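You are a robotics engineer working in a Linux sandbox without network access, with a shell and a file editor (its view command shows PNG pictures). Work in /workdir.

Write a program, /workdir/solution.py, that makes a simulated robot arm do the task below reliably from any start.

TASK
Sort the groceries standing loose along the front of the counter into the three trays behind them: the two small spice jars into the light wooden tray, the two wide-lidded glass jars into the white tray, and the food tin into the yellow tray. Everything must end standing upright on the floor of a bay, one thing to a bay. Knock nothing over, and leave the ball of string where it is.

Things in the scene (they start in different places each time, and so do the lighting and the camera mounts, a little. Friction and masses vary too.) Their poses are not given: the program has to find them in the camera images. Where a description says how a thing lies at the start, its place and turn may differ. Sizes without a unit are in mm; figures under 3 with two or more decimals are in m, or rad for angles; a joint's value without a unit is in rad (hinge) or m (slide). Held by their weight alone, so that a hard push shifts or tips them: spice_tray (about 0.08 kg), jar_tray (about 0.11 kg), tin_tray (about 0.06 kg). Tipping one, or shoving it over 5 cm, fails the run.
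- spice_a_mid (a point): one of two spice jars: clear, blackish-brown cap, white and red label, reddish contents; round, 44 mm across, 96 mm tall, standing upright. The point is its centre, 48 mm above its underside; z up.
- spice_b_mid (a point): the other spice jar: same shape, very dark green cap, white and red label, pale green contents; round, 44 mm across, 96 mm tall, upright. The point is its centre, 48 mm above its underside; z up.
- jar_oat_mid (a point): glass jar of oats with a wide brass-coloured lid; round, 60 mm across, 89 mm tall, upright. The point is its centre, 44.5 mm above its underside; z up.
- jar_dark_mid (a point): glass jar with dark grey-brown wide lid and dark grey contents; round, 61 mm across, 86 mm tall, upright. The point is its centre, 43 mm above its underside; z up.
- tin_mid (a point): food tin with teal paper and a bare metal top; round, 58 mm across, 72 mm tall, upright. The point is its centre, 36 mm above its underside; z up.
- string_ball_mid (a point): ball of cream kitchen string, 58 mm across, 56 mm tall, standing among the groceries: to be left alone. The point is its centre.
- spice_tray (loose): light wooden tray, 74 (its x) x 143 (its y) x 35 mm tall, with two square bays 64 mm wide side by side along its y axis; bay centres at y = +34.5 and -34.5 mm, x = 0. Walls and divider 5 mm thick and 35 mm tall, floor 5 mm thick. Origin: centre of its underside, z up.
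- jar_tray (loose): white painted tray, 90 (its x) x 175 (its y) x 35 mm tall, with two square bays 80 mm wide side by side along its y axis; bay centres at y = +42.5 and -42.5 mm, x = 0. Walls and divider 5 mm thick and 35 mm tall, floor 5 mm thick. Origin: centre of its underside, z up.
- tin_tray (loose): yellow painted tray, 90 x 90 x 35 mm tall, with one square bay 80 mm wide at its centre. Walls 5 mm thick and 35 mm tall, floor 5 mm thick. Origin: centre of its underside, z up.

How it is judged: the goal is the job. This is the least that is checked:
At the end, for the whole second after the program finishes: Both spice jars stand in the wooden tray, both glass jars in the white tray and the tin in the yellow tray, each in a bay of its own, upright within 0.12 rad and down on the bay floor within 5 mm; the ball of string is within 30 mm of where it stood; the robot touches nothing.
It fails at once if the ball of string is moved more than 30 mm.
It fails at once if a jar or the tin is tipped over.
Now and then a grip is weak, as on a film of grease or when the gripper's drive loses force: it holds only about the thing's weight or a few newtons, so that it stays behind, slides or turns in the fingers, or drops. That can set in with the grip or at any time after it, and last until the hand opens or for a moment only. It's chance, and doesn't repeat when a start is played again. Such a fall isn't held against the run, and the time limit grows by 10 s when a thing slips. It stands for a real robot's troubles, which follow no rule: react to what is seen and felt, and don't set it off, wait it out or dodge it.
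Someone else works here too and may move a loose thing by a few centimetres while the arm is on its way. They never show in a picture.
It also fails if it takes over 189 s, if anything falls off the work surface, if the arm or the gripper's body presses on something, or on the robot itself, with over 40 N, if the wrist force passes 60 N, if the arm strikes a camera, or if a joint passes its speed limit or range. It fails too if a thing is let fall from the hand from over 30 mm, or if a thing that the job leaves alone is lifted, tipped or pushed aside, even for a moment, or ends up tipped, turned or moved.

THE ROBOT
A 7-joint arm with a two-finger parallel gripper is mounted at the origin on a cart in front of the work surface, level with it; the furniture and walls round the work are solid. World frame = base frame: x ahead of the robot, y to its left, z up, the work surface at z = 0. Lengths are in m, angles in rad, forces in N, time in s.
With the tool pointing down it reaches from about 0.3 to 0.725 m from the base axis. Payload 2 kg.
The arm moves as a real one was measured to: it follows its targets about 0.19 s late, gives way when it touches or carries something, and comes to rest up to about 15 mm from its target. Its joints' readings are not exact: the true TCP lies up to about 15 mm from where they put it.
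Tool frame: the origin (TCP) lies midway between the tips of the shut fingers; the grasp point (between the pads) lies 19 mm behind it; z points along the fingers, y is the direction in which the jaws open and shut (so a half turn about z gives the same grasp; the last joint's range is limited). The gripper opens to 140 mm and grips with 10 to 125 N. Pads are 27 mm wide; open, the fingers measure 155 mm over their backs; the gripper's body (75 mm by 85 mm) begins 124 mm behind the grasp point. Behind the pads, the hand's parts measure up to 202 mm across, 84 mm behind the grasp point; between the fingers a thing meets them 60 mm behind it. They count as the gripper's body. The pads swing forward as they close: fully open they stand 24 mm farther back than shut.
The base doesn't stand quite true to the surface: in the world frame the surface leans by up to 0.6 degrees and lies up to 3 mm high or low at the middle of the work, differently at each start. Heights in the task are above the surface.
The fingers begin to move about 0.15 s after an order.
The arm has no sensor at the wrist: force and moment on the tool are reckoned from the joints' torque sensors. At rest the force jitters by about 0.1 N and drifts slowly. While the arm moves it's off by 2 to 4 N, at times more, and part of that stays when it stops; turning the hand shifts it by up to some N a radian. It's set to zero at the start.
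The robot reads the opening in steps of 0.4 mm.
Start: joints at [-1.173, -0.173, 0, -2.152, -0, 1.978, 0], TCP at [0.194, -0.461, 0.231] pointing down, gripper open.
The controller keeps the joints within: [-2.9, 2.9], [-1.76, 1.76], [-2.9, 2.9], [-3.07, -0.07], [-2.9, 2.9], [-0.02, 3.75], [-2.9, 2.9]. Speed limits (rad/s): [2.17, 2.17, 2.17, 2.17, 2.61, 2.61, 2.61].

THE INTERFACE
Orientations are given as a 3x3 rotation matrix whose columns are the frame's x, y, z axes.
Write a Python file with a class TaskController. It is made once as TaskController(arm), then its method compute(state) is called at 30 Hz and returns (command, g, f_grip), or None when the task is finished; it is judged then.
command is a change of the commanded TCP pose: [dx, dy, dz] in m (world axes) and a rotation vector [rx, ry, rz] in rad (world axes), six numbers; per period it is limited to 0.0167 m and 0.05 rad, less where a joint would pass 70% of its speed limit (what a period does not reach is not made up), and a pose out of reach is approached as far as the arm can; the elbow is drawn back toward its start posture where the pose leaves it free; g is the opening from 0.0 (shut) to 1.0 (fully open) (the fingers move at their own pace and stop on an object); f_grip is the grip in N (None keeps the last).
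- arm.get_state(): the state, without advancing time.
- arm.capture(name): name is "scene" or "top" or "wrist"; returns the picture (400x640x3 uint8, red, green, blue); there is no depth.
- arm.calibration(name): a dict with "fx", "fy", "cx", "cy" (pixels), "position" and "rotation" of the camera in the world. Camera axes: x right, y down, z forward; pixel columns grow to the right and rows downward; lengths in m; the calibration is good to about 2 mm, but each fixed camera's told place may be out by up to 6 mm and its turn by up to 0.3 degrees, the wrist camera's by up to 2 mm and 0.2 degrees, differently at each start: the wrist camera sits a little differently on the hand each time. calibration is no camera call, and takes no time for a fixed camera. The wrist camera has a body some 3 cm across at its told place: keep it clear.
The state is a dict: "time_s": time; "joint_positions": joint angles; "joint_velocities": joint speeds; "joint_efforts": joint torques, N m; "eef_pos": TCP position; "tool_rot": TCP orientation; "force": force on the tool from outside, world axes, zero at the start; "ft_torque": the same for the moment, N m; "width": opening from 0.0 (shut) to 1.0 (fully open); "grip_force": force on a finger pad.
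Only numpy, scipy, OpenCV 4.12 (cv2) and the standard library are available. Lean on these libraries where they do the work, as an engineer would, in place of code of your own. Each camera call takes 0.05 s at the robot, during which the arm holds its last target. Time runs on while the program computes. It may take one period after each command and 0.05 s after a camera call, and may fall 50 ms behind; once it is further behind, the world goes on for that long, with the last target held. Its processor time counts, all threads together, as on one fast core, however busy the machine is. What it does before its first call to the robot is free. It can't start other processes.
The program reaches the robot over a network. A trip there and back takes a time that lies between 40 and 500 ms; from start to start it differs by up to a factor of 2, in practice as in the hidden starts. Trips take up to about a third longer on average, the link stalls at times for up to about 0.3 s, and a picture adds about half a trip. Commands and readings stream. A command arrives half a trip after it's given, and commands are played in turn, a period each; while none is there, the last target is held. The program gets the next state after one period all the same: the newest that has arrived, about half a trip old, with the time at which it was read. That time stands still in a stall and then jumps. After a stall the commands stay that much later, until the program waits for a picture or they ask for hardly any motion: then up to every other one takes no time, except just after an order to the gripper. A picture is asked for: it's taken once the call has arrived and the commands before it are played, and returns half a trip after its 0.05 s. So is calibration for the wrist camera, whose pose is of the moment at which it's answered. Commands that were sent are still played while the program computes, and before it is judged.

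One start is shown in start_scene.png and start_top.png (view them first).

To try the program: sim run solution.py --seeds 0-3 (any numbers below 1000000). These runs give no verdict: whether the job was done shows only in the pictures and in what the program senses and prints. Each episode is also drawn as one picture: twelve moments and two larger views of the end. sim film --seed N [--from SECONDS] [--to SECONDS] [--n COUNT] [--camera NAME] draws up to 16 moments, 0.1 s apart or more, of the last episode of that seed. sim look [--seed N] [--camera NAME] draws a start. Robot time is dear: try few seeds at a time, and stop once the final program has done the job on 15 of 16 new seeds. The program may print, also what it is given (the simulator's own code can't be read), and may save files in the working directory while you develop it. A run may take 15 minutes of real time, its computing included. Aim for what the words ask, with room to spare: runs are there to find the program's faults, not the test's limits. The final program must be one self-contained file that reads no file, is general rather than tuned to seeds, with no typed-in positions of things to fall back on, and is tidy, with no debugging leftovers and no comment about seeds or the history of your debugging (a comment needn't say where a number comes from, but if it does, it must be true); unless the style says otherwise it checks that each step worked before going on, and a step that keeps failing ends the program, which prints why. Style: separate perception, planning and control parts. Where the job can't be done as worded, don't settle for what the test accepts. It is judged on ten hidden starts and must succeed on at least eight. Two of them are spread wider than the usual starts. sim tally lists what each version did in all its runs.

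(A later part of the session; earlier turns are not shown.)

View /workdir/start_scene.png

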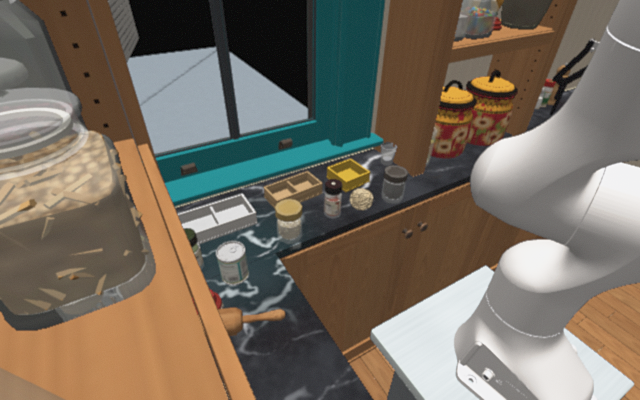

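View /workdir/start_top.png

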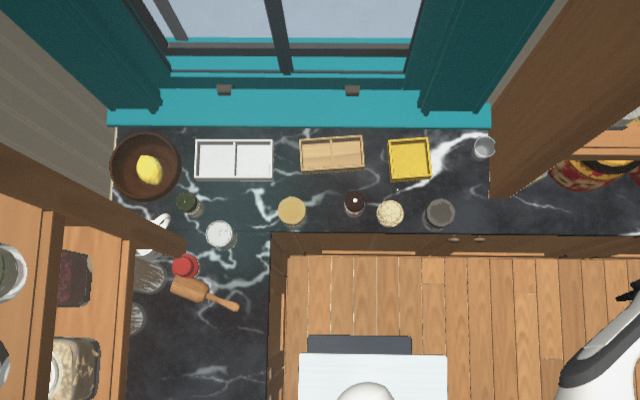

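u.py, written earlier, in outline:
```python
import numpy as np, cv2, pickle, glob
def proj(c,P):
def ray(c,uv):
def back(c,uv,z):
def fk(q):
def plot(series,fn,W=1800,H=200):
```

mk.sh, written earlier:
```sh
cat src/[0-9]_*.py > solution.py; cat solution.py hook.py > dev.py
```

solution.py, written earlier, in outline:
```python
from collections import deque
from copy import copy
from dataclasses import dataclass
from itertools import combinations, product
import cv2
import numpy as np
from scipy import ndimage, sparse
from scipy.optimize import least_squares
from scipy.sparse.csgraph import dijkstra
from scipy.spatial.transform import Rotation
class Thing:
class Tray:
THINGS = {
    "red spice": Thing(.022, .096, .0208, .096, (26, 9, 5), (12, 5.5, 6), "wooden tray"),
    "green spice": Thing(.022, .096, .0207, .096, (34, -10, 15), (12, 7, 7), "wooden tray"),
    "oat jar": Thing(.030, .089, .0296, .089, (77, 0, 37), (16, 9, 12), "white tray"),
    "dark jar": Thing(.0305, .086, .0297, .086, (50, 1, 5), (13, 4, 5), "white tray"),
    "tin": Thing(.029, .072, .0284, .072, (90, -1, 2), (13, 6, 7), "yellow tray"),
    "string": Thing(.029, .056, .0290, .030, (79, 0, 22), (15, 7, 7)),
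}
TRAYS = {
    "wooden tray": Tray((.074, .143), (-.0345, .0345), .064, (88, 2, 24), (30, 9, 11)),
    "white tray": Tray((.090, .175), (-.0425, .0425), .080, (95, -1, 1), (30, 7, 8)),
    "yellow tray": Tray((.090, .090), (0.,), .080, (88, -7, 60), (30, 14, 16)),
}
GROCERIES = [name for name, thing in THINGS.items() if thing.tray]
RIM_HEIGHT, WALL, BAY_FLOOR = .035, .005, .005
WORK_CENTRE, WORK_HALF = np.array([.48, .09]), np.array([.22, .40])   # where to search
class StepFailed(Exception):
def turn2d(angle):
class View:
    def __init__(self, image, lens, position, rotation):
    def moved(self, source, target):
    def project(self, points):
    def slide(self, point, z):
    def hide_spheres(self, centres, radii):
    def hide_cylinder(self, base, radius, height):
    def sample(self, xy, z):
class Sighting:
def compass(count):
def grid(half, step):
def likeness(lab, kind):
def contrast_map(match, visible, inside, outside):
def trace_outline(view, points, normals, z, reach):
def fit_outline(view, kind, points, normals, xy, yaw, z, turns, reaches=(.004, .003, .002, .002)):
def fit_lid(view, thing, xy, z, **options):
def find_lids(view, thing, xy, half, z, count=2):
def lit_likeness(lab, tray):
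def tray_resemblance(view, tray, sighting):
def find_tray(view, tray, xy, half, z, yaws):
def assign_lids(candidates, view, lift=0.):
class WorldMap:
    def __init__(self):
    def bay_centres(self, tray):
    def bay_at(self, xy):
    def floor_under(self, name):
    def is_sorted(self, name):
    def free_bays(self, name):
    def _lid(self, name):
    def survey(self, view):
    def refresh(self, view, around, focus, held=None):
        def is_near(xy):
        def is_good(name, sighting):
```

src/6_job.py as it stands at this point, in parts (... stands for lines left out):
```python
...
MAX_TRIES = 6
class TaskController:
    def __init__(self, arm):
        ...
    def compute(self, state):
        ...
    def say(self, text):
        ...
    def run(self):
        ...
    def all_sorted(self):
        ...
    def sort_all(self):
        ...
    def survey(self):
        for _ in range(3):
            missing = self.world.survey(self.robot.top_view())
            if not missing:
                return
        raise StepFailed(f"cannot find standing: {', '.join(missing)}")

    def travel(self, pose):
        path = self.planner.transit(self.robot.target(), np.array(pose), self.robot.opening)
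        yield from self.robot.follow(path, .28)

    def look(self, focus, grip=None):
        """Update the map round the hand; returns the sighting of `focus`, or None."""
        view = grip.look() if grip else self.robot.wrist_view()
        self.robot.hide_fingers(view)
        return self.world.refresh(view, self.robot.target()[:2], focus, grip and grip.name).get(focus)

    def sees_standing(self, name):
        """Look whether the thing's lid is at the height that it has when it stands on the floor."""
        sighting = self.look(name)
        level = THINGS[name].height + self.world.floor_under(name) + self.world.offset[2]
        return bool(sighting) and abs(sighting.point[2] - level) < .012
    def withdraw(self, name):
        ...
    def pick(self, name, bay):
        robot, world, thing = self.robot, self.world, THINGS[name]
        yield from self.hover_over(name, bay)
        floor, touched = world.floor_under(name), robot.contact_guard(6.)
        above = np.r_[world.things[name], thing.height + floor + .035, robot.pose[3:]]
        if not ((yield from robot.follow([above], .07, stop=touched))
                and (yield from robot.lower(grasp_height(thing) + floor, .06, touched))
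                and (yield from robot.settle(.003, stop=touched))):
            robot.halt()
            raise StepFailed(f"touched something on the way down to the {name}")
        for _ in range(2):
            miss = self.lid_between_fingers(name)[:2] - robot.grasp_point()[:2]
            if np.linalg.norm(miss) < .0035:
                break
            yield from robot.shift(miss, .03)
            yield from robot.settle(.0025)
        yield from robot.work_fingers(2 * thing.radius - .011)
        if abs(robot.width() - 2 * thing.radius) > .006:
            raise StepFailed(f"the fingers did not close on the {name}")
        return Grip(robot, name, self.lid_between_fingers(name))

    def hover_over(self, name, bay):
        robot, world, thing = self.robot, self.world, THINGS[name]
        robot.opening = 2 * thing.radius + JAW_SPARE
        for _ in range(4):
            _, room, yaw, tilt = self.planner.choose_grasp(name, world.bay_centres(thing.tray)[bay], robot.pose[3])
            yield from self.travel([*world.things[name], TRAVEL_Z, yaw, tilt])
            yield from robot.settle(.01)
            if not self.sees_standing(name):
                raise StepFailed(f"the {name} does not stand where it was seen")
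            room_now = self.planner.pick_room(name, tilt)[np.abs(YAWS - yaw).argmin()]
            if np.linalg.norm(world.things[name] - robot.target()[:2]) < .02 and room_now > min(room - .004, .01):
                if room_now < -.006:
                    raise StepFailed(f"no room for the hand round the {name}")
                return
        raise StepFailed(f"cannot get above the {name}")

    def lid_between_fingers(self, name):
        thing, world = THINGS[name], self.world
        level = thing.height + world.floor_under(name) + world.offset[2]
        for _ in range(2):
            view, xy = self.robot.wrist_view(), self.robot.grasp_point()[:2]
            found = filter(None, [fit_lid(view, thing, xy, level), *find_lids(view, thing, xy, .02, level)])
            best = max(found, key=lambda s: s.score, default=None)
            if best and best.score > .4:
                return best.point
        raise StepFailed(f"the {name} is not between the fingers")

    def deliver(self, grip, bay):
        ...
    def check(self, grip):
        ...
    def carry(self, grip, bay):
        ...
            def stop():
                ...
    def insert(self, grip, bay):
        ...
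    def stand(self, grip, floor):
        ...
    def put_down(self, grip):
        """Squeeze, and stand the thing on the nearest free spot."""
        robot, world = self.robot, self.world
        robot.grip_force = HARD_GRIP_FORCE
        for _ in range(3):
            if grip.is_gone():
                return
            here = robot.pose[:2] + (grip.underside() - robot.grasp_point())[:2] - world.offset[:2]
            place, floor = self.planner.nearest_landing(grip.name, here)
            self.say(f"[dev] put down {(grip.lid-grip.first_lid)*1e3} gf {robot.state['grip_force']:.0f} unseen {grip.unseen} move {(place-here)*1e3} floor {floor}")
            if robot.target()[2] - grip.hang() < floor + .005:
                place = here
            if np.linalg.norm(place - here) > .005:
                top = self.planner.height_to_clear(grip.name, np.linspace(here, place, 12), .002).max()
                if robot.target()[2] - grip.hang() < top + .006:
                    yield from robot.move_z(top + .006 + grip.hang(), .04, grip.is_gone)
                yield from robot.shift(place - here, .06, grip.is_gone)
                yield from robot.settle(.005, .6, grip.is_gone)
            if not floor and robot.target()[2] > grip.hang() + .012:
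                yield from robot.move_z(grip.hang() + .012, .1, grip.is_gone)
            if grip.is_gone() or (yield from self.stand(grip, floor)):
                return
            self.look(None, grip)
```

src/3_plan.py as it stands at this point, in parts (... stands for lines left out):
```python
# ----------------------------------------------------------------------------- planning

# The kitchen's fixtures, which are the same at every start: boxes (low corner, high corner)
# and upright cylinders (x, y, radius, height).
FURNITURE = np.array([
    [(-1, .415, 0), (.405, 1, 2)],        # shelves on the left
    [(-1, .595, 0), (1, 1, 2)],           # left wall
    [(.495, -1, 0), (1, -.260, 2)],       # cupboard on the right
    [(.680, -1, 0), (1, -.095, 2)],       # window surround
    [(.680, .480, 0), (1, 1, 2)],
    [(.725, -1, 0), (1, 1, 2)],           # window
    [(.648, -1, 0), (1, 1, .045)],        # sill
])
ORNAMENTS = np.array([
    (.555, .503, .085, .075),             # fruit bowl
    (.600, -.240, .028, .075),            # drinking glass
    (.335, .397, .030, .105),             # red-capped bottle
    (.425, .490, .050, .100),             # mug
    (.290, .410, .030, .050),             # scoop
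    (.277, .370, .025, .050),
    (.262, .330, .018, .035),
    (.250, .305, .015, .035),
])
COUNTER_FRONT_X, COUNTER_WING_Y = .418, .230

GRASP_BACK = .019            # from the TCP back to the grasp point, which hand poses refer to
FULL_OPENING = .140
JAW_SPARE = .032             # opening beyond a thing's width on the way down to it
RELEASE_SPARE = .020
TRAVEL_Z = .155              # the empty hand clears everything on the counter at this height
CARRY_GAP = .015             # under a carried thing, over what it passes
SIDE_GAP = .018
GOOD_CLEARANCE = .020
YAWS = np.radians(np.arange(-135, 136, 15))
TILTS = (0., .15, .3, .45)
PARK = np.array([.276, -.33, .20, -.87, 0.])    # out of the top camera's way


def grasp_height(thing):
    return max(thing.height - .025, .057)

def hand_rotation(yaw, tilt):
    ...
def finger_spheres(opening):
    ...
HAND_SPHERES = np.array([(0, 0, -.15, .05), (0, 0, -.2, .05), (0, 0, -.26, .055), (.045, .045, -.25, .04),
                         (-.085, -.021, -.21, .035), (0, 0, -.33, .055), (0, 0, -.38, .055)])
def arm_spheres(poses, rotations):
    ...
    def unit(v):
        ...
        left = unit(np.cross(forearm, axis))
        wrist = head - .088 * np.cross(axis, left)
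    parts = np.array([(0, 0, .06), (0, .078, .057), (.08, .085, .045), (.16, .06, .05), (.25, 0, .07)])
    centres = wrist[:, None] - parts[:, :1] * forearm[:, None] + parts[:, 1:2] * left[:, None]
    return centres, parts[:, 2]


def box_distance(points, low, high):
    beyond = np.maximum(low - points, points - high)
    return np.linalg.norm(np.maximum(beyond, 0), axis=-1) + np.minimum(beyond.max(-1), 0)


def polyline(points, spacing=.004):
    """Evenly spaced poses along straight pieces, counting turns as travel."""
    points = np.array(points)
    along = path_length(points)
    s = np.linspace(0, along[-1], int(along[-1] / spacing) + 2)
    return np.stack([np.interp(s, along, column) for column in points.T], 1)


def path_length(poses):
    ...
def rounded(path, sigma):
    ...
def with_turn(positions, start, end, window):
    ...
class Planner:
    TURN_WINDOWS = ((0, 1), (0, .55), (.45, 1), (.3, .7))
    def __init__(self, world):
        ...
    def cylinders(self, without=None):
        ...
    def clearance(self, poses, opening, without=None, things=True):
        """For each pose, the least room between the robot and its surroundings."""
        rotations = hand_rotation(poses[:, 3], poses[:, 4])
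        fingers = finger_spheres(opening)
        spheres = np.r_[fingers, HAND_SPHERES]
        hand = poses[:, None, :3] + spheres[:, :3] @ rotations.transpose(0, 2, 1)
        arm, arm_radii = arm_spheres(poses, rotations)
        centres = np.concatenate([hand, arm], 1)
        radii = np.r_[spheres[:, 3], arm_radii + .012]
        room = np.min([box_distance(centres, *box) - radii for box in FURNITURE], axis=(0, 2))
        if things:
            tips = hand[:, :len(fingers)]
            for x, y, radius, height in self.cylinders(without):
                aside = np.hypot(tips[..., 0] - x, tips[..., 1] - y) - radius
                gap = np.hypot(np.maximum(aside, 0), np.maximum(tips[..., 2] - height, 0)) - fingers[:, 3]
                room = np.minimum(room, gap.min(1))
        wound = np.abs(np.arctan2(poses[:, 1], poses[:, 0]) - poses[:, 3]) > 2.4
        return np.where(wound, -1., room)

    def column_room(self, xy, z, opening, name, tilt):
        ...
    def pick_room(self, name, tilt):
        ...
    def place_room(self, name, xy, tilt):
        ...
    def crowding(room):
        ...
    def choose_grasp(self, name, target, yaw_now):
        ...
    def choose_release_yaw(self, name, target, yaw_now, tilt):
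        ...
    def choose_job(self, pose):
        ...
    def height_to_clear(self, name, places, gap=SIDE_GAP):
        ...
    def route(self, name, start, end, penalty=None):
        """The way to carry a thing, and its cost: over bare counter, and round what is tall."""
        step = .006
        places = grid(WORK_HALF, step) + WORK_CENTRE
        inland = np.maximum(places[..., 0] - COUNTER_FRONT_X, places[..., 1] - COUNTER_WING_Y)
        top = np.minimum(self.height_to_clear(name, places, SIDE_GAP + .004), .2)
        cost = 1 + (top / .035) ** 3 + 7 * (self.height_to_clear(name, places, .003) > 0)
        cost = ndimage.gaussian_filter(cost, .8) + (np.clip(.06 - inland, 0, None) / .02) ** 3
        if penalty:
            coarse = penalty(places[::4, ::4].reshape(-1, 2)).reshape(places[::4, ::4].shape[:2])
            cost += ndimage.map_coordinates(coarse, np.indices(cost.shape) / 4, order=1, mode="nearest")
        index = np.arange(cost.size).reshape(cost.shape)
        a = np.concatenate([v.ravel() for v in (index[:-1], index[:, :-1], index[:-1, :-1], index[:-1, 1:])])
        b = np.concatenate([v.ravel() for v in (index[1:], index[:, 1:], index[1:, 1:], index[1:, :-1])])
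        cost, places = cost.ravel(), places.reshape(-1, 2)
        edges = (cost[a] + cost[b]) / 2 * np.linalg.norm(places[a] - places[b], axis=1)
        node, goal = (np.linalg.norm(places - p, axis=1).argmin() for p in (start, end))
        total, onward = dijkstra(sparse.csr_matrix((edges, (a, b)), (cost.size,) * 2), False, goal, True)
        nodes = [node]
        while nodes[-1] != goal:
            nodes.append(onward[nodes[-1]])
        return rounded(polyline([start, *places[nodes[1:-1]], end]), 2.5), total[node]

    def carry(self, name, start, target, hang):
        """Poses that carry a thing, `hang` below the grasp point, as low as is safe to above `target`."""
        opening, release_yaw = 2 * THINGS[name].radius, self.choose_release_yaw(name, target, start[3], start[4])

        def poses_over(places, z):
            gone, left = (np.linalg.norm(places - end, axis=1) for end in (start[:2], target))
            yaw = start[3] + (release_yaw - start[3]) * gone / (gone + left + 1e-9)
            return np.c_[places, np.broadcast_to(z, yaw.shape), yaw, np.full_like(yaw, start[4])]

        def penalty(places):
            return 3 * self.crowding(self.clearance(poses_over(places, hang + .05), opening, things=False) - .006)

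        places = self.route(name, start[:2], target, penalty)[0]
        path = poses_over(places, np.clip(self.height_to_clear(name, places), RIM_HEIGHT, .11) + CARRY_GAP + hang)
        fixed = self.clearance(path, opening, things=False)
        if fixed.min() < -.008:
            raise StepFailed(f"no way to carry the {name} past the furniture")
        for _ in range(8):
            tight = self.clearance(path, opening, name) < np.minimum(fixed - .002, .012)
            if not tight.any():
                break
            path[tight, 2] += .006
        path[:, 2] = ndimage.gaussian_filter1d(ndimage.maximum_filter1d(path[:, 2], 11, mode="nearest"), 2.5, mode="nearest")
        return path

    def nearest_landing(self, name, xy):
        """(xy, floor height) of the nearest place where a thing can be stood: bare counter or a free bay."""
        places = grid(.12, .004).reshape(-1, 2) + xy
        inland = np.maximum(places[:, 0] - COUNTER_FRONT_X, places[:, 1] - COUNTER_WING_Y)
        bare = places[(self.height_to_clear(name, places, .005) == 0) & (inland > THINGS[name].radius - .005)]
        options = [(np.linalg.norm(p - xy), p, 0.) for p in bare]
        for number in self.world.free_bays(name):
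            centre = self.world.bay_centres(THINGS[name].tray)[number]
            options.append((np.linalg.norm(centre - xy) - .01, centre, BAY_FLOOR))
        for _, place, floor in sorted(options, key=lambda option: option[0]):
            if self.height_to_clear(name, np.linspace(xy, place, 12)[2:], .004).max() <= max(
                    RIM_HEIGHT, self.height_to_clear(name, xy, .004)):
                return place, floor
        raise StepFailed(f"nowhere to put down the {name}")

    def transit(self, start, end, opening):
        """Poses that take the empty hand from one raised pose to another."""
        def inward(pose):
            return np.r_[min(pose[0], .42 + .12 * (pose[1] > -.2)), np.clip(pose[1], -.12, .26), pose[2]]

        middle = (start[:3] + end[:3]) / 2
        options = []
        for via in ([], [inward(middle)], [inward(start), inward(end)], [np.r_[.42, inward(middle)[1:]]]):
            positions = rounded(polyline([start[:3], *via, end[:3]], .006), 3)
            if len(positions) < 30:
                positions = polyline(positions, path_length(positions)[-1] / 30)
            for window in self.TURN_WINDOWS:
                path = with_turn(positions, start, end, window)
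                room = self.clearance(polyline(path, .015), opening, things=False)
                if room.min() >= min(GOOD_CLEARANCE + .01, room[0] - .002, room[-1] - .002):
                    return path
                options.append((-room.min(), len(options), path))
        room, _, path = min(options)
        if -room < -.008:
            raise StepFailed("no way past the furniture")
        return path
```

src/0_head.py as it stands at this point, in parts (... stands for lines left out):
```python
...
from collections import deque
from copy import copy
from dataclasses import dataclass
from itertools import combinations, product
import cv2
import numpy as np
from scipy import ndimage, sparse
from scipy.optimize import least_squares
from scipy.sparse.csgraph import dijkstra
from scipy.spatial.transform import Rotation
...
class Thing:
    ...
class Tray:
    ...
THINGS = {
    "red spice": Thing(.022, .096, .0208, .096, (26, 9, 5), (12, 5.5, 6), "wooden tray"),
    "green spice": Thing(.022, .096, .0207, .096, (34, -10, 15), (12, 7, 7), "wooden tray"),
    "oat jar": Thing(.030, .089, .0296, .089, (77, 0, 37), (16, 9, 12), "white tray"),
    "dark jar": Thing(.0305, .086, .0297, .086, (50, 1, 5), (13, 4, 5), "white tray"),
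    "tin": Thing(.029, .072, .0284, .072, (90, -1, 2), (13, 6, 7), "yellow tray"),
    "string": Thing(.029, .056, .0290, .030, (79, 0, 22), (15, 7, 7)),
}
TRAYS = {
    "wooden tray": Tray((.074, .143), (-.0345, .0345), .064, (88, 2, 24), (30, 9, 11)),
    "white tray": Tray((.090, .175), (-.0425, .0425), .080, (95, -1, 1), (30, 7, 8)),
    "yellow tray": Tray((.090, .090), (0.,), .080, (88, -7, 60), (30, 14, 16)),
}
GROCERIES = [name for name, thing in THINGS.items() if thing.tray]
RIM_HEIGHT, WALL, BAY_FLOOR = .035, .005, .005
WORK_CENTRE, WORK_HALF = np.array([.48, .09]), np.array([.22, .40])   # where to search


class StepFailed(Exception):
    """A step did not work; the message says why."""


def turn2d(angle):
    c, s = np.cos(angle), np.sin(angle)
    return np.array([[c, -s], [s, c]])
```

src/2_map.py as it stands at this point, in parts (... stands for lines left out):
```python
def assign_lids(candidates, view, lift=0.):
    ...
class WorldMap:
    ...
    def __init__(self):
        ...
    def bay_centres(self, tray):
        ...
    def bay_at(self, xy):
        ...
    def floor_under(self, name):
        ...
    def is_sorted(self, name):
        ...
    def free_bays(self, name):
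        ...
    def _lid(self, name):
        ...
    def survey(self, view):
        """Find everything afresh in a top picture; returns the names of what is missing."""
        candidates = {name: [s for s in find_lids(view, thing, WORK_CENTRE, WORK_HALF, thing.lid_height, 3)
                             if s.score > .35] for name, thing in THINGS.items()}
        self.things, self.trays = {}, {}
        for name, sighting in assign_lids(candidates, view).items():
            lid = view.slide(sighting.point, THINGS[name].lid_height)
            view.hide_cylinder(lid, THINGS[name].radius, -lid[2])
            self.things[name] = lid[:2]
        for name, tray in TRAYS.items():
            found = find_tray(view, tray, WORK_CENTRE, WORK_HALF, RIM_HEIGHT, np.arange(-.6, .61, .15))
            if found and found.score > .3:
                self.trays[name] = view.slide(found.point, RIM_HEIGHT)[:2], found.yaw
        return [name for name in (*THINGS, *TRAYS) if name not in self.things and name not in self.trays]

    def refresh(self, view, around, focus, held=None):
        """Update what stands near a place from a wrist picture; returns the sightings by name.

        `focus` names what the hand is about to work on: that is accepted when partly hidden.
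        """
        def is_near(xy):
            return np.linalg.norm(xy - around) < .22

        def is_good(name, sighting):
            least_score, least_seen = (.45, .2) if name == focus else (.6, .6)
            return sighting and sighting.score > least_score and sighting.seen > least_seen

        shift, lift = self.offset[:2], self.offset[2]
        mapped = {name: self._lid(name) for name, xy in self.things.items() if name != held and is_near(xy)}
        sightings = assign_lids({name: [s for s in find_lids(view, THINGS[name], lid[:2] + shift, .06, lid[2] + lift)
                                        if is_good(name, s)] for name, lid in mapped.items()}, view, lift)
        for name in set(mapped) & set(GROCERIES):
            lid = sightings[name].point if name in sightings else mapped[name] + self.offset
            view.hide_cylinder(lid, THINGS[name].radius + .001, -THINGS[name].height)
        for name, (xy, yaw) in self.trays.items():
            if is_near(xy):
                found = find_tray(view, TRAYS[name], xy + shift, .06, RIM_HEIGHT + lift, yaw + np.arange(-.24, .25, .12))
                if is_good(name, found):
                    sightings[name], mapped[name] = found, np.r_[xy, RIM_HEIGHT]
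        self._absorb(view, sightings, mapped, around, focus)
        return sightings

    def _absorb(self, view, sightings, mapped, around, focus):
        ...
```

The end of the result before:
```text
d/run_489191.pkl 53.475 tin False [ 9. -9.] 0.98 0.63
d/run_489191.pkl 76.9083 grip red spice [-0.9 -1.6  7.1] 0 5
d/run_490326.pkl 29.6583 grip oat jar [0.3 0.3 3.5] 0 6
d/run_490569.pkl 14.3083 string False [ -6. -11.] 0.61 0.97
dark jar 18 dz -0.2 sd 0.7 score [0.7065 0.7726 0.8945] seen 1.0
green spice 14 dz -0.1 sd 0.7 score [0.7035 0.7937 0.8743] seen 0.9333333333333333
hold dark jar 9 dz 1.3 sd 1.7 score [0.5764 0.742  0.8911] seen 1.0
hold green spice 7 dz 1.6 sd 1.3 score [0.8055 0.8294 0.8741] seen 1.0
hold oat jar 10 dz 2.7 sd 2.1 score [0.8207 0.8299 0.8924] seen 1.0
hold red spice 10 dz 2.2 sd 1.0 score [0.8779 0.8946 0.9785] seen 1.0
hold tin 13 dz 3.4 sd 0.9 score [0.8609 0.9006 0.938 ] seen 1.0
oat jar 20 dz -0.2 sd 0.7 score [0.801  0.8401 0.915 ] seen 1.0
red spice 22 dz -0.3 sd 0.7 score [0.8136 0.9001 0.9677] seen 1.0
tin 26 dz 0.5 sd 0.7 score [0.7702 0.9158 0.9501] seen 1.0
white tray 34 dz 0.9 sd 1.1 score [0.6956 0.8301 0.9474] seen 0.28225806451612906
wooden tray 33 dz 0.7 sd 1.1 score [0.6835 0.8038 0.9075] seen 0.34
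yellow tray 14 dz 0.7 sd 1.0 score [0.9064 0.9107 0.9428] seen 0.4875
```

```bash
cd /workdir; python3 - <<'E'
s=open('src/6_job.py').read()
a=s.index("        for _ in range(2):\n            miss = self.lid_between");b=s.index("    def hover_over")
s=s[:a]+'''        for _ in range(3):
            yield from self.centre_fingers(name)
            yield from robot.work_fingers(2 * thing.radius - .011)
            if abs(robot.width() - 2 * thing.radius) > .006:
                raise StepFailed(f"the fingers did not close on the {name}")
            grip = Grip(robot, name, self.lid_between_fingers(name))
            if not grip.is_failing():
                return grip
            self.say(f"the grip on the {name} is weak: gripping again")
            yield from robot.work_fingers(2 * thing.radius + JAW_SPARE)
        raise StepFailed(f"cannot get a firm grip on the {name}")

    def centre_fingers(self, name):
        for _ in range(2):
            miss = self.lid_between_fingers(name)[:2] - self.robot.grasp_point()[:2]
            if np.linalg.norm(miss) < .0035:
                return
            yield from self.robot.shift(self.robot.grasp_point()[:2] + miss - self.robot.pose[:2], .03)
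            yield from self.robot.settle(.0025)

'''+s[b:]
s=s.replace("""            if not self.sees_standing(name):""","""            if not (self.sees_standing(name) or self.sees_standing(name)):""")
open('src/6_job.py','w').write(s)
E
sh mk.sh; mkdir -p d/old; mv d/run*.pkl d/old; sim run dev.py --seeds 12-19 | grep -v "stands in\|drawn\|printed"
```

```text
seed 12: ran (100.08 s, 8.29 s of it while the program computed)
  peaks (forces smoothed over 0.04 s; joint_speed as a share of its limit): {'wrist_N': 6.37, 'joint_speed': 0.43}
      17.2 s  [dev] down at 0.9 False hang 73.6
      32.9 s  [dev] down at 2.8 False hang 67.5
      52.3 s  [dev] down at -0.1 False hang 72.0
      72.6 s  [dev] down at 3.3 False hang 59.5
      92.2 s  [dev] down at 0.9 False hang 64.2
      97.3 s  done: all five stand in their bays
    [dev] log /workdir/d/run_490690.pkl qd (np.float64(0.9258863142188218), 76.0333)
seed 13: ran (113.77 s, 7.85 s of it while the program computed)
  peaks (forces smoothed over 0.04 s; joint_speed as a share of its limit): {'wrist_N': 6.08, 'joint_speed': 0.65}; upsets: ['spice_a was moved 32 mm at 4.1 s']
       4.8 s  [dev] red spice moved [-17.7 -28. ]
      17.2 s  [dev] down at 0.3 False hang 62.3
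      35.2 s  [dev] down at 0.9 False hang 62.5
      43.5 s  the grip on the red spice is weak: gripping again
      57.4 s  [dev] down at 0.6 False hang 74.4
      67.1 s  [dev] string moved [  8.4 -11.9]
      77.4 s  [dev] down at 0.6 False hang 61.2
     106.0 s  [dev] down at -1.1 False hang 73.6
     111.0 s  done: all five stand in their bays
    [dev] log /workdir/d/run_489977.pkl qd (np.float64(1.6864187364199783), 81.775)
seed 14: ran (104.02 s, 7.81 s of it while the program computed)
  peaks (forces smoothed over 0.04 s; joint_speed as a share of its limit): {'wrist_N': 6.86, 'joint_speed': 0.39}
      16.7 s  [dev] down at 2.0 False hang 70.3
      29.1 s  [dev] red spice moved [ -5.2 -12.5]
      32.9 s  [dev] down at 1.3 False hang 61.8
      53.0 s  [dev] down at 3.1 True hang 71.2
      55.2 s  [dev] red spice moved [ 5.9 12. ]
      74.3 s  [dev] down at 2.6 False hang 59.4
      96.5 s  [dev] down at 1.8 False hang 65.6
     101.2 s  done: all five stand in their bays
    [dev] log /workdir/d/run_490764.pkl qd (np.float64(0.862921249686982), 36.525)
seed 15: ran (109.37 s, 7.38 s of it while the program computed)
  peaks (forces smoothed over 0.04 s; joint_speed as a share of its limit): {'wrist_N': 6.29, 'joint_speed': 0.49}
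      16.6 s  [dev] down at 0.3 False hang 65.3
      35.9 s  [dev] down at 1.1 False hang 59.8
      52.6 s  [dev] down at -1.4 False hang 74.4
      72.6 s  [dev] down at 1.9 False hang 62.4
      83.5 s  the grip on the green spice is weak: gripping again
     100.0 s  [dev] down at -1.3 False hang 72.9
     106.6 s  done: all five stand in their bays
    [dev] log /workdir/d/run_491459.pkl qd (np.float64(1.2799608584198068), 77.1417)
seed 16: stopped at 108.61 s: the arm or the gripper's body pressed on something with over 40 N (gripper body/arm wrist3 on shelf_left_c6) (108.61 s, 7.38 s of it while the program computed)
  peaks (forces smoothed over 0.04 s; joint_speed as a share of its limit): {'wrist_N': 49.99, 'joint_speed': 0.65}; upsets: ['spice_a was moved 20 mm at 3.1 s']
       4.6 s  [dev] red spice moved [20.7 -2.6]
      16.6 s  [dev] down at -0.0 False hang 73.0
      32.3 s  [dev] down at 1.6 False hang 71.7
      49.5 s  [dev] down at 0.5 False hang 66.2
      72.2 s  [dev] down at 3.2 False hang 59.3
      90.6 s  [dev] tin moved [ -3.6 -10.4]
      94.3 s  [dev] down at -1.4 False hang 66.3
seed 17: ran (108.55 s, 7.78 s of it while the program computed)
  peaks (forces smoothed over 0.04 s; joint_speed as a share of its limit): {'wrist_N': 6.3, 'joint_speed': 0.58}
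      18.2 s  [dev] down at 0.2 False hang 62.3
      38.0 s  [dev] down at 2.2 False hang 57.8
      56.6 s  [dev] down at -2.4 False hang 75.1
      80.3 s  [dev] down at -0.5 False hang 71.6
      99.5 s  [dev] down at -2.3 False hang 67.7
     105.8 s  done: all five stand in their bays
    [dev] log /workdir/d/run_492783.pkl qd (np.float64(1.5087502708562717), 43.4917)
seed 18: ran (109.54 s, 8.73 s of it while the program computed)
  peaks (forces smoothed over 0.04 s; joint_speed as a share of its limit): {'wrist_N': 6.12, 'joint_speed': 0.41}; upsets: ['spice_a was moved 35 mm at 4.1 s']
       5.7 s  [dev] red spice moved [33.2 16.8]
      17.3 s  [dev] down at 2.4 False hang 58.2
      34.5 s  [dev] down at 4.1 True hang 72.5
      43.0 s  the grip on the oat jar is weak: gripping again
      56.7 s  [dev] down at 2.0 False hang 65.0
      79.1 s  [dev] down at 0.9 False hang 71.7
     101.9 s  [dev] down at 2.2 False hang 61.5
     106.8 s  done: all five stand in their bays
    [dev] log /workdir/d/run_489764.pkl qd (np.float64(0.8876544625768366), 82.475)
seed 19: ran (119.72 s, 7.83 s of it while the program computed)
  peaks (forces smoothed over 0.04 s; joint_speed as a share of its limit): {'wrist_N': 5.87, 'joint_speed': 0.45}
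      17.2 s  [dev] down at -0.5 False hang 65.8
      34.0 s  [dev] down at 0.7 False hang 72.1
      53.5 s  [dev] down at -0.3 False hang 60.3
      66.7 s  [dev] put down [0. 0. 0.] gf 18 unseen 0 move [0. 0.] floor 0.0
      69.5 s  [dev] down at -3.1 False hang 80.3
      69.5 s  the grip on the red spice failed
      88.4 s  [dev] down at 0.8 False hang 73.1
     112.1 s  [dev] down at 1.2 False hang 64.0
     117.0 s  done: all five stand in their bays
    [dev] log /workdir/d/run_490621.pkl qd (np.float64(1.186141583799924), 38.4667)
8 run
```

```bash
cd /workdir; sim film --seed 16 --from 95 --to 108.6 --n 16 --camera top; ls -t pics | head -3
```

```text
picture: /workdir/pics/part_3_16.png
part_3_16.png
film_26_19.png
film_26_18.png
```

View /workdir/pics/part_3_16.png

View /workdir/pics/film_26_16.png

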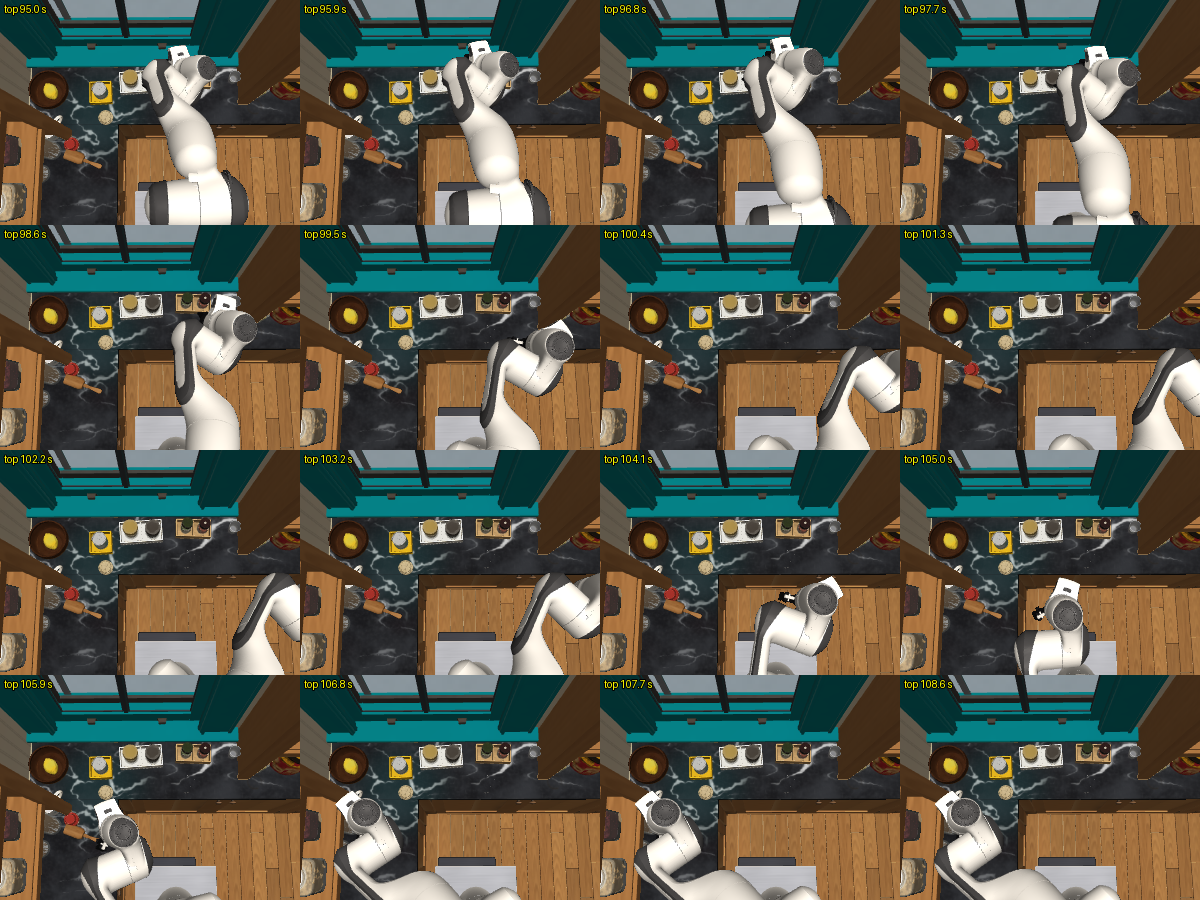

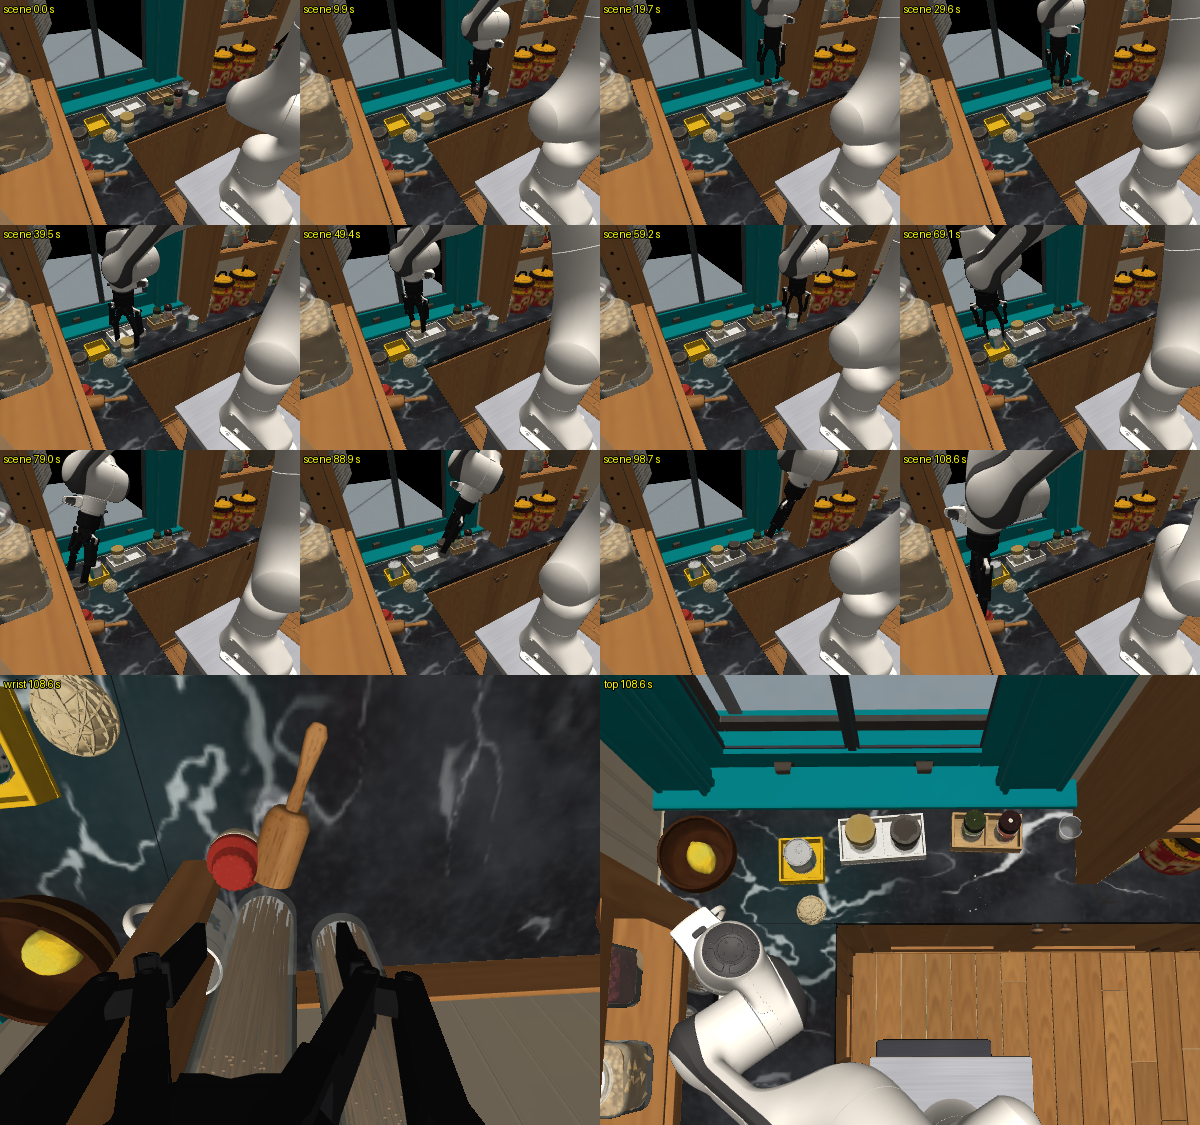

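```bash
cd /workdir; python3 - <<'E'
p=open('src/3_plan.py').read()
a=p.index("# The kitchen's fixtures");b=p.index("GRASP_BACK =")
fix=p[a:b];p=p[:a]+p[b:]
a=p.index("def box_distance");b=p.index("def polyline");bd=p[a:b];p=p[:a]+p[b:]
p=p.replace("""        if things:
            tips""","""        room = np.minimum(room, np.linalg.norm(arm[:, 0, :2], axis=1) - WRIST_MIN_RADIUS)
        if things:
            tips""")
p=p.replace("GOOD_CLEARANCE = .020\n","GOOD_CLEARANCE, LEAST_CLEARANCE = .020, -.006    # the spheres are larger than the parts they cover\nWRIST_MIN_RADIUS = .19       # from the base axis\n")
p=p.replace("        inland = np.maximum(places[..., 0] - COUNTER_FRONT_X, places[..., 1] - COUNTER_WING_Y)\n","").replace("np.clip(.06 - inland, 0, None)","np.clip(.06 - inland(places), 0, None)")
p=p.replace("        inland = np.maximum(places[:, 0] - COUNTER_FRONT_X, places[:, 1] - COUNTER_WING_Y)\n","").replace("(inland > THINGS","(inland(places) > THINGS")
p=p.replace("if fixed.min() < -.008:","if fixed.min() < LEAST_CLEARANCE - .004:")
a=p.index("        middle = (start[:3]")
p=p[:a]+'''        middle = (start[:3] + end[:3]) / 2
        at_start, at_end = self.clearance(np.array([start, end]), opening, things=False)
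        enough = min(GOOD_CLEARANCE + .01, at_start - .002, at_end - .002)
        options = []
        for via, window in product(([], [inward(middle)], [inward(start), inward(end)], [np.r_[.44, inward(middle)[1:]]]),
                                   self.TURN_WINDOWS):
            positions = rounded(polyline([start[:3], *via, end[:3]], .006), 3)
            if len(positions) < 30:
                positions = polyline(positions, path_length(positions)[-1] / 30)
            path = with_turn(positions, start, end, window)
            options.append((self.clearance(polyline(path, .015), opening, things=False).min(), path))
            if options[-1][0] >= enough:
                break
        room, path = max(options, key=lambda option: option[0])
        if room < min(LEAST_CLEARANCE, at_start) - .004:
            raise StepFailed("no way past the furniture")
        return path


'''
p=p.replace("TILTS = (0., .15, .3, .45)","TILTS = (0., .15, .3, .45, .6)")
open('src/3_plan.py','w').write(p)
s=open('src/0_head.py').read()
s=s.replace("\n\nclass StepFailed","\n"+fix.rstrip()+"\n\n\nclass StepFailed")
s+=bd+'''def inland(places):
    """How far places are from the counter's front edges; negative beyond them."""
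    return np.maximum(places[..., 0] - COUNTER_FRONT_X, places[..., 1] - COUNTER_WING_Y)


def is_open_counter(xy):
    return (inland(xy) > 0 and all(box_distance(xy, low[:2], high[:2]) > .01 for low, high in FURNITURE)
            and (np.linalg.norm(ORNAMENTS[:, :2] - xy, axis=1) > ORNAMENTS[:, 2] + .005).all())


'''
open('src/0_head.py','w').write(s)
s=open('src/2_map.py').read()
s=s.replace('''        candidates = {name: [s for s in find_lids(view, thing, WORK_CENTRE, WORK_HALF, thing.lid_height, 3)
                             if s.score > .35] for name, thing in THINGS.items()}
''','''        candidates = {name: [] for name in THINGS}
        for name, thing in THINGS.items():
            found = find_lids(view, thing, WORK_CENTRE, WORK_HALF, thing.lid_height, 4)
            if name in self.things:      # favour the place where it was last known to be
                for sighting in find_lids(view, thing, self.things[name], .015, thing.lid_height, 1):
                    sighting.score *= 1.5
                    found.append(sighting)
            found = [s for s in found if s.score > .35 and is_open_counter(view.slide(s.point, thing.lid_height)[:2])]
            candidates[name] = sorted(found, key=lambda s: -s.score)[:3]
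''').replace("candidates = {name: [] for name in THINGS}","candidates = {}")
s=s.replace("""                                        if is_good(name, s)] for name, lid in mapped.items()}, view, lift)""","""                                        if is_good(name, s) and is_open_counter(view.slide(s.point, lid[2] + lift)[:2] - shift)]
                                 for name, lid in mapped.items()}, view, lift)""")
a=s.index("        sightings = assign_lids({name");b=s.index("        for name in set(mapped)")
s=s[:a]+'''        candidates = {}
        for name, lid in mapped.items():
            found = find_lids(view, THINGS[name], lid[:2] + shift, .06, lid[2] + lift)
            candidates[name] = [s for s in found
                                if is_good(name, s) and is_open_counter(view.slide(s.point, lid[2] + lift)[:2] - shift)]
        sightings = assign_lids(candidates, view, lift)
'''+s[b:]
open('src/2_map.py','w').write(s)
s=open('src/6_job.py').read()
s=s.replace("""            yield from self.travel([*world.things[name], TRAVEL_Z, yaw, tilt])""","""            if room < LEAST_CLEARANCE:
                raise StepFailed(f"no room for the hand round the {name}")
            yield from self.travel([*world.things[name], TRAVEL_Z, yaw, tilt])""")
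s=s.replace("""            if np.linalg.norm(world.things[name] - robot.target()[:2]) < .02 and room_now > min(room - .004, .01):
                if room_now < -.006:
                    raise StepFailed(f"no room for the hand round the {name}")
                return""","""            if np.linalg.norm(world.things[name] - robot.target()[:2]) < .02 and room_now > min(room - .004, .01):
                return""")
open('src/6_job.py','w').write(s)
E
sh mk.sh
cat > t9.py <<'E'
from u import *
from solution import *
w=WorldMap();P=Planner(w)
for ys in (np.arange(.42,.29,-.02),np.arange(-.16,-.25,-.02)):
  print('     ',*['%8.2f'%y for y in ys])
  for x in np.arange(.52,.31,-.02):
    r=[]
    for y in ys:
        w.things={'oat jar':np.array([x,y])}
        if not is_open_counter(w.things['oat jar']): r.append('       .');continue
        a=[(min(P.pick_room('oat jar',t).max(),.02),-t) for t in TILTS];b=max(a);r.append('%4d/%.1f'%(b[0]*1e3,-b[1]))
    print('%.2f '%x,*r)
for f in glob.glob('d/run*.pkl')+glob.glob('d/old/*'):
    D=load(f);k,im,st=[p for p in D['pics'] if p[0]=='top'][-1];v=View(im,D['top'],D['top']['position'],D['top']['rotation']);L=D['looks'][-1][4];o=''
    for n,t in THINGS.items():
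        F=find_lids(v,t,WORK_CENTRE,WORK_HALF,t.lid_height,4);d=[np.linalg.norm(v.slide(s.point,t.lid_height)[:2]-L[n])<.02 for s in F]
        o+=' %s %.2f/%.2f'%(n[:3],max([s.score for s,a in zip(F,d) if a],default=0),max([s.score for s,a in zip(F,d) if not a and is_open_counter(v.slide(s.point,t.lid_height)[:2])],default=0))
    print(o)
E
python3 t9.py; python3 t2.py | cut -c1-250 | grep -v "t0.00.*t0.00.*t0.00.*t0.00.*t0.00"
```

```text
          0.42     0.40     0.38     0.36     0.34     0.32     0.30
0.52    -2/0.6   16/0.6   20/0.5   20/0.3   20/0.3   20/0.1   20/0.0
0.50    -4/0.6   15/0.6   20/0.5   20/0.3   20/0.3   20/0.1   20/0.0
0.48    -4/0.6   11/0.6   20/0.5   20/0.3   20/0.1   20/0.1   20/0.0
0.46    -4/0.6    3/0.5   20/0.5   20/0.3   20/0.1   20/0.1   20/0.0
0.44     0/0.6   12/0.5   20/0.5   20/0.3   20/0.1   20/0.1   20/0.0
0.42    -4/0.6    2/0.5   15/0.5   20/0.3   20/0.1   20/0.1   20/0.0
0.40         .   -4/0.6   11/0.5   20/0.3   20/0.1   20/0.0   20/0.0
0.38         .   -4/0.6   -1/0.3   18/0.3   20/0.3   20/0.1   20/0.0
0.36         .        .        .   15/0.3   20/0.3   20/0.1   20/0.0
0.34         .        .        .    8/0.5   14/0.3   20/0.1   20/0.0
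0.32         .        .        .    2/0.1   10/0.5   18/0.1   20/0.1
         -0.16    -0.18    -0.20    -0.22    -0.24
0.52    20/0.0   20/0.1   20/0.3    9/0.3    1/0.5
0.50    20/0.0   20/0.0   20/0.1   20/0.3   19/0.5
0.48    20/0.0   20/0.0   20/0.1   20/0.3   20/0.5
0.46    20/0.0   20/0.0   20/0.1   20/0.1   20/0.3
0.44    20/0.0   20/0.0   20/0.0   20/0.1   20/0.1
0.42    20/0.0   20/0.0   20/0.0   20/0.0   20/0.0
0.40         .        .        .        .        .
0.38         .        .        .        .        .
0.36         .        .        .        .        .
0.34         .        .        .        .        .
0.32         .        .        .        .        .
 red 0.81/0.26 gre 0.83/0.29 oat 0.89/0.78 dar 0.74/0.00 tin 0.81/0.27 str 0.95/0.13
 red 0.69/0.32 gre 0.72/0.35 oat 0.95/0.75 dar 0.60/0.00 tin 0.71/0.23 str 0.92/0.08
 red 0.65/0.27 gre 0.68/0.28 oat 0.82/0.61 dar 0.59/0.00 tin 0.88/0.30 str 0.92/0.71
 red 0.63/0.31 gre 0.61/0.29 oat 0.85/0.55 dar 0.66/0.00 tin 0.80/0.33 str 0.87/0.66
 red 0.60/0.22 gre 0.67/0.34 oat 0.88/0.79 dar 0.64/0.00 tin 0.78/0.26 str 0.96/0.79
 red 0.66/0.23 gre 0.63/0.26 oat 0.88/0.59 dar 0.73/0.00 tin 0.75/0.30 str 0.86/0.64
 red 0.74/0.37 gre 0.68/0.33 oat 0.80/0.49 dar 0.64/0.00 tin 0.77/0.19 str 0.76/0.51
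 red 0.00/0.70 gre 0.86/0.11 oat 0.00/0.91 dar 0.00/0.93 tin 0.00/0.77 str 0.94/0.14
 red 0.58/0.24 gre 0.66/0.28 oat 0.86/0.54 dar 0.58/0.00 tin 0.85/0.22 str 0.86/0.70
 red 0.66/0.32 gre 0.77/0.28 oat 0.94/0.51 dar 0.64/0.00 tin 0.86/0.17 str 0.86/0.07
 red 0.75/0.32 gre 0.75/0.35 oat 0.89/0.60 dar 0.60/0.00 tin 0.73/0.20 str 0.91/0.49
 red 0.66/0.32 gre 0.74/0.34 oat 0.75/0.71 dar 0.56/0.00 tin 0.71/0.22 str 0.89/0.60
 red 0.74/0.30 gre 0.75/0.29 oat 0.92/0.61 dar 0.52/0.00 tin 0.84/0.33 str 0.91/0.51
 red 0.68/0.00 gre 0.79/0.31 oat 0.89/0.68 dar 0.66/0.00 tin 0.89/0.24 str 0.93/0.17
 red 0.78/0.41 gre 0.77/0.33 oat 0.90/0.67 dar 0.70/0.00 tin 0.86/0.29 str 0.93/0.07
0 [] 1.3 1.3 | red y -59> -59 t0.00 r48/35/27/28 h 49 | oat y -59> -59 t0.00 r39/48/43/27 h 49 | tin y -59> -59 t0.00 r50/45/31/31 h 49 | dar y  90>  90 t0.30 r31/19/27/26 h 70 | gre y  59> -89 t0.00 r33/20/22/23 h 70  23
1 [] 1.2 1.2 | oat y -59> -45 t0.00 r56/27/28/22 h 49 | gre y -45> -45 t0.00 r36/36/36/40 h 49 | tin y   0>   0 t0.00 r33/21/22/22 h 49 | dar y -59> -59 t0.00 r22/25/20/18 h 49 | red y 105> 105 t0.15 r20/26/30/31 h 49  42
2 [] 1.2 1.3 | oat y -45> -45 t0.00 r58/45/59/20 h 49 | gre y  75>  75 t0.30 r22/21/30/29 h 49 | red y  75>  75 t0.00 r27/27/27/32 h 49 | tin y -14> -14 t0.15 r43/49/33/19 h 49 | dar y -29> -59 t0.00 r31/28/26/21 h 49  51
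3 [] 1.2 1.2 | red y -59> -59 t0.00 r32/28/26/40 h 49 | gre y -59> -59 t0.15 r27/27/26/20 h 49 | dar y -59> -59 t0.00 r42/52/39/29 h 86 | tin y -59> -15 t0.00 r43/19/37/22 h 59 | oat y  90>  45 t0.15 r35/21/24/19 h 70  32
4 [] 1.2 1.2 | red y -59> -59 t0.00 r48/54/35/35 h 49 | gre y  29> 104 t0.15 r35/24/ 5/23 h 49 | oat y  90>  90 t0.00 r24/24/24/28 h 49 | dar y  59>  59 t0.00 r29/29/29/32 h 49 | tin y -14> -14 t0.00 r53/30/23/23 h 71  23
5 [] 1.1 1.2 | tin y -29> -29 t0.00 r54/20/26/20 h 49 | gre y -29> -29 t0.00 r49/56/32/30 h 49 | dar y -29> -29 t0.00 r32/24/31/51 h 49 | red y  75> -89 t0.45 r23/19/31/23 h 70 | oat y -59>  59 t0.15 r23/25/19/24 h 70  26
7 [] 1.2 1.6 | red y -59> -59 t0.15 r27/27/27/24 h 49 | tin y -29> -29 t0.00 r22/54/32/21 h 49 | gre y -59> -59 t0.00 r44/31/23/21 h 49 | oat y  90>  90 t0.15 r34/17/27/23 h 49 | dar y  90>  60 t0.45 r11/11/21/21 h 49  49
8 [] 1.3 1.3 | dar y -59> -59 t0.00 r52/45/34/34 h 49 | tin y -59> -59 t0.00 r34/45/47/26 h 49 | gre y -29> -29 t0.00 r45/72/32/19 h 49 | oat y -59> -59 t0.00 r43/77/30/27 h 49 | red y  90>  60 t0.15 r47/23/23/17 h 49  34
9 [] 1.2 1.3 | dar y -59> -59 t0.00 r61/37/47/25 h 49 | red y -45> -45 t0.00 r48/94/30/20 h 70 | oat y -45> -45 t0.00 r30/37/25/20 h 70 | tin y 105> 105 t0.45 r25/17/23/41 h 49 | gre y  90> -59 t0.15 r43/22/27/18 h 70  16
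10 [] 1.2 1.3 | red y -59> -59 t0.00 r48/44/38/26 h 49 | oat y  75>  75 t0.30 r24/18/26/20 h 49 | tin y  14>  14 t0.00 r51/78/26/24 h 71 | dar y -45> -45 t0.15 r21/21/21/15 h 49 | gre y -14> -59 t0.00 r24/24/22/20 h 70  36
11 [] 1.3 1.3 | gre y -59> -59 t0.00 r48/53/45/30 h 49 | tin y -59> -59 t0.00 r43/43/48/34 h 71 | oat y   0>   0 t0.15 r26/26/28/62 h 70 | red y  59>  59 t0.00 r46/77/ 6/22 h 70 | dar y  90>  75 t0.00 r21/21/20/20 h 70  20
13 [] 1.3 1.3 | dar y -59> -59 t0.00 r61/47/50/42 h 49 | oat y -75> -75 t0.00 r27/27/18/29 h 49 | red y -75> -75 t0.00 r45/39/41/36 h 86 | tin y -14> -14 t0.00 r49/48/42/24 h 49 | gre y  75> -89 t0.45 r34/27/32/23 h 70  31
15 [] 1.2 1.3 | oat y -59> -59 t0.00 r58/51/29/31 h 49 | tin y -45> -45 t0.00 r51/45/26/21 h 49 | red y -29> -29 t0.00 r33/33/31/37 h 49 | dar y -59> -59 t0.00 r43/46/22/22 h110 | gre y  75>  75 t0.15 r22/24/12/24 h 49  27
16 [] 1.3 1.5 | oat y -45> -45 t0.00 r57/26/52/19 h 49 | gre y -29> -29 t0.15 r44/37/25/20 h 49 | red y -75> -60 t0.15 r38/29/25/17 h 49 | tin y -90> -90 t0.00 r18/21/21/24 h 49 | dar y  90>  45 t0.45 r11/11/19/12 h 70  49
17 [] 1.3 1.3 | dar y -59> -59 t0.00 r61/39/44/30 h 49 | gre y  90>  90 t0.45 r22/19/34/26 h 49 | tin y  29>  29 t0.00 r24/24/26/24 h 49 | red y  59>  59 t0.00 r34/27/25/24 h 91 | oat y  90>  90 t0.00 r41/51/20/23 h 70  23
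19 [] 1.2 1.3 | oat y -29> -29 t0.00 r56/33/32/25 h 49 | gre y -29> -29 t0.00 r32/69/59/46 h 49 | tin y  75>  75 t0.15 r44/51/27/20 h 49 | red y -59> -74 t0.15 r20/20/20/28 h 49 | dar y -45> -45 t0.00 r31/31/18/16 h 49  26
21 [] 1.2 1.3 | tin y -29> -29 t0.00 r63/30/26/21 h 49 | dar y -59> -59 t0.00 r58/33/36/22 h 49 | red y -29> -29 t0.00 r28/28/27/55 h 49 | oat y  45>  45 t0.00 r49/37/13/20 h105 | gre y  90> -89 t0.45 r15/ 6/21/21 h 49  39
22 [] 1.2 1.2 | red y -59> -59 t0.00 r41/42/42/43 h 49 | dar y -75> -75 t0.00 r30/30/30/27 h 49 | gre y -75> -75 t0.00 r45/52/26/34 h 49 | tin y 105> 105 t0.15 r48/23/30/41 h 71 | oat y 105> 105 t0.15 r53/22/30/34 h 70  47
23 [] 1.1 1.2 | gre y -59> -59 t0.00 r48/54/37/40 h 49 | tin y -59> -59 t0.00 r40/45/43/30 h 49 | dar y -59> -59 t0.00 r32/27/41/32 h 49 | red y  90>  90 t0.15 r44/24/13/19 h 49 | oat y  75>  75 t0.45 r13/12/24/25 h 49  51
24 [] 1.1 1.2 | dar y  45>  45 t0.00 r28/28/28/22 h 49 | red y  45>  45 t0.00 r36/43/46/60 h 49 | gre y  59>  59 t0.15 r41/39/25/19 h 86 | tin y -29> -29 t0.15 r35/63/32/16 h 49 | oat y  90>  90 t0.45 r 9/ 9/21/23 h 49  28
25 [] 1.2 1.3 | oat y -59> -59 t0.00 r58/39/51/22 h 49 | dar y -29> -59 t0.00 r27/27/27/24 h 49 | gre y -59> -59 t0.00 r45/38/36/32 h 70 | tin y  45>  45 t0.15 r43/52/20/20 h 71 | red y -29> -89 t0.00 r21/24/24/25 h 70  25
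26 [] 1.1 1.1 | oat y -59> -59 t0.00 r45/46/44/31 h 49 | gre y -59> -59 t0.00 r43/30/52/32 h 49 | tin y  90>  90 t0.15 r47/32/24/23 h 49 | red y  90>  90 t0.00 r26/56/32/34 h 70 | dar y  90>  90 t0.30 r34/21/25/22 h 70  28
27 [] 1.1 1.3 | gre y -45> -45 t0.00 r41/40/41/20 h 49 | oat y -59> -59 t0.00 r43/25/52/30 h 49 | tin y -45> -45 t0.30 r27/27/30/20 h 49 | dar y  75>  75 t0.45 r36/23/33/22 h 49 | red y  90>  60 t0.15 r44/20/26/18 h 49  38
28 [] 1.1 1.1 | gre y -59> -59 t0.00 r48/40/43/20 h 49 | dar y -59> -59 t0.00 r43/38/46/33 h 49 | tin y  75>  75 t0.45 r25/25/22/36 h 49 | oat y -59> -59 t0.00 r53/49/20/21 h 70 | red y -45> -59 t0.00 r21/27/22/17 h 49  41
29 [] 1.1 1.3 | oat y -29> -29 t0.00 r58/21/36/22 h 49 | tin y   0> -29 t0.00 r20/20/20/20 h 49 | dar y  45>  45 t0.00 r20/51/22/16 h 49 | red y  45>  45 t0.00 r29/92/22/21 h 49 | gre y 135>  75 t0.30 r22/24/32/16 h 70  40
30 [] 1.1 1.2 | red y -59> -59 t0.00 r48/34/26/43 h 49 | dar y -59> -59 t0.00 r45/44/44/33 h 49 | tin y -45> -15 t0.00 r53/20/43/26 h 49 | oat y -59> -59 t0.00 r44/35/13/23 h 70 | gre y 105> -89 t0.45 r23/28/22/24 h 70  36
31 [] 1.1 1.1 | red y -59> -59 t0.00 r48/21/29/35 h 49 | dar y -59> -59 t0.00 r51/43/62/38 h 49 | tin y  59>  30 t0.15 r27/23/25/19 h 49 | oat y  45>  45 t0.00 r46/64/26/19 h 70 | gre y -29> -74 t0.00 r31/31/20/24 h 70  24
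32 [] 1.2 1.3 | red y -59> -59 t0.00 r48/30/30/27 h 49 | dar y -29> -29 t0.00 r35/22/32/24 h 49 | oat y -45> -45 t0.00 r20/20/18/17 h 70 | tin y  90>  30 t0.15 r20/21/39/21 h119 | gre y   0>  74 t0.30 r27/27/23/23 h 70  33
33 [] 1.2 1.3 | red y -59> -59 t0.00 r48/21/32/33 h 49 | tin y  14>  14 t0.15 r47/57/22/21 h 49 | oat y 119> 134 t0.15 r21/23/23/22 h119 | gre y -59> -59 t0.00 r35/91/21/21 h100 | dar y -45> -45 t0.00 r20/31/22/17 h 49  54
35 [] 1.2 1.3 | dar y -45> -45 t0.00 r61/34/43/22 h 49 | gre y -45> -45 t0.00 r45/35/50/42 h 49 | tin y -45> -30 t0.00 r43/27/28/21 h 71 | red y  75>  75 t0.00 r28/28/22/22 h 70 | oat y 105> 105 t0.45 r22/15/23/23 h 49  45
```

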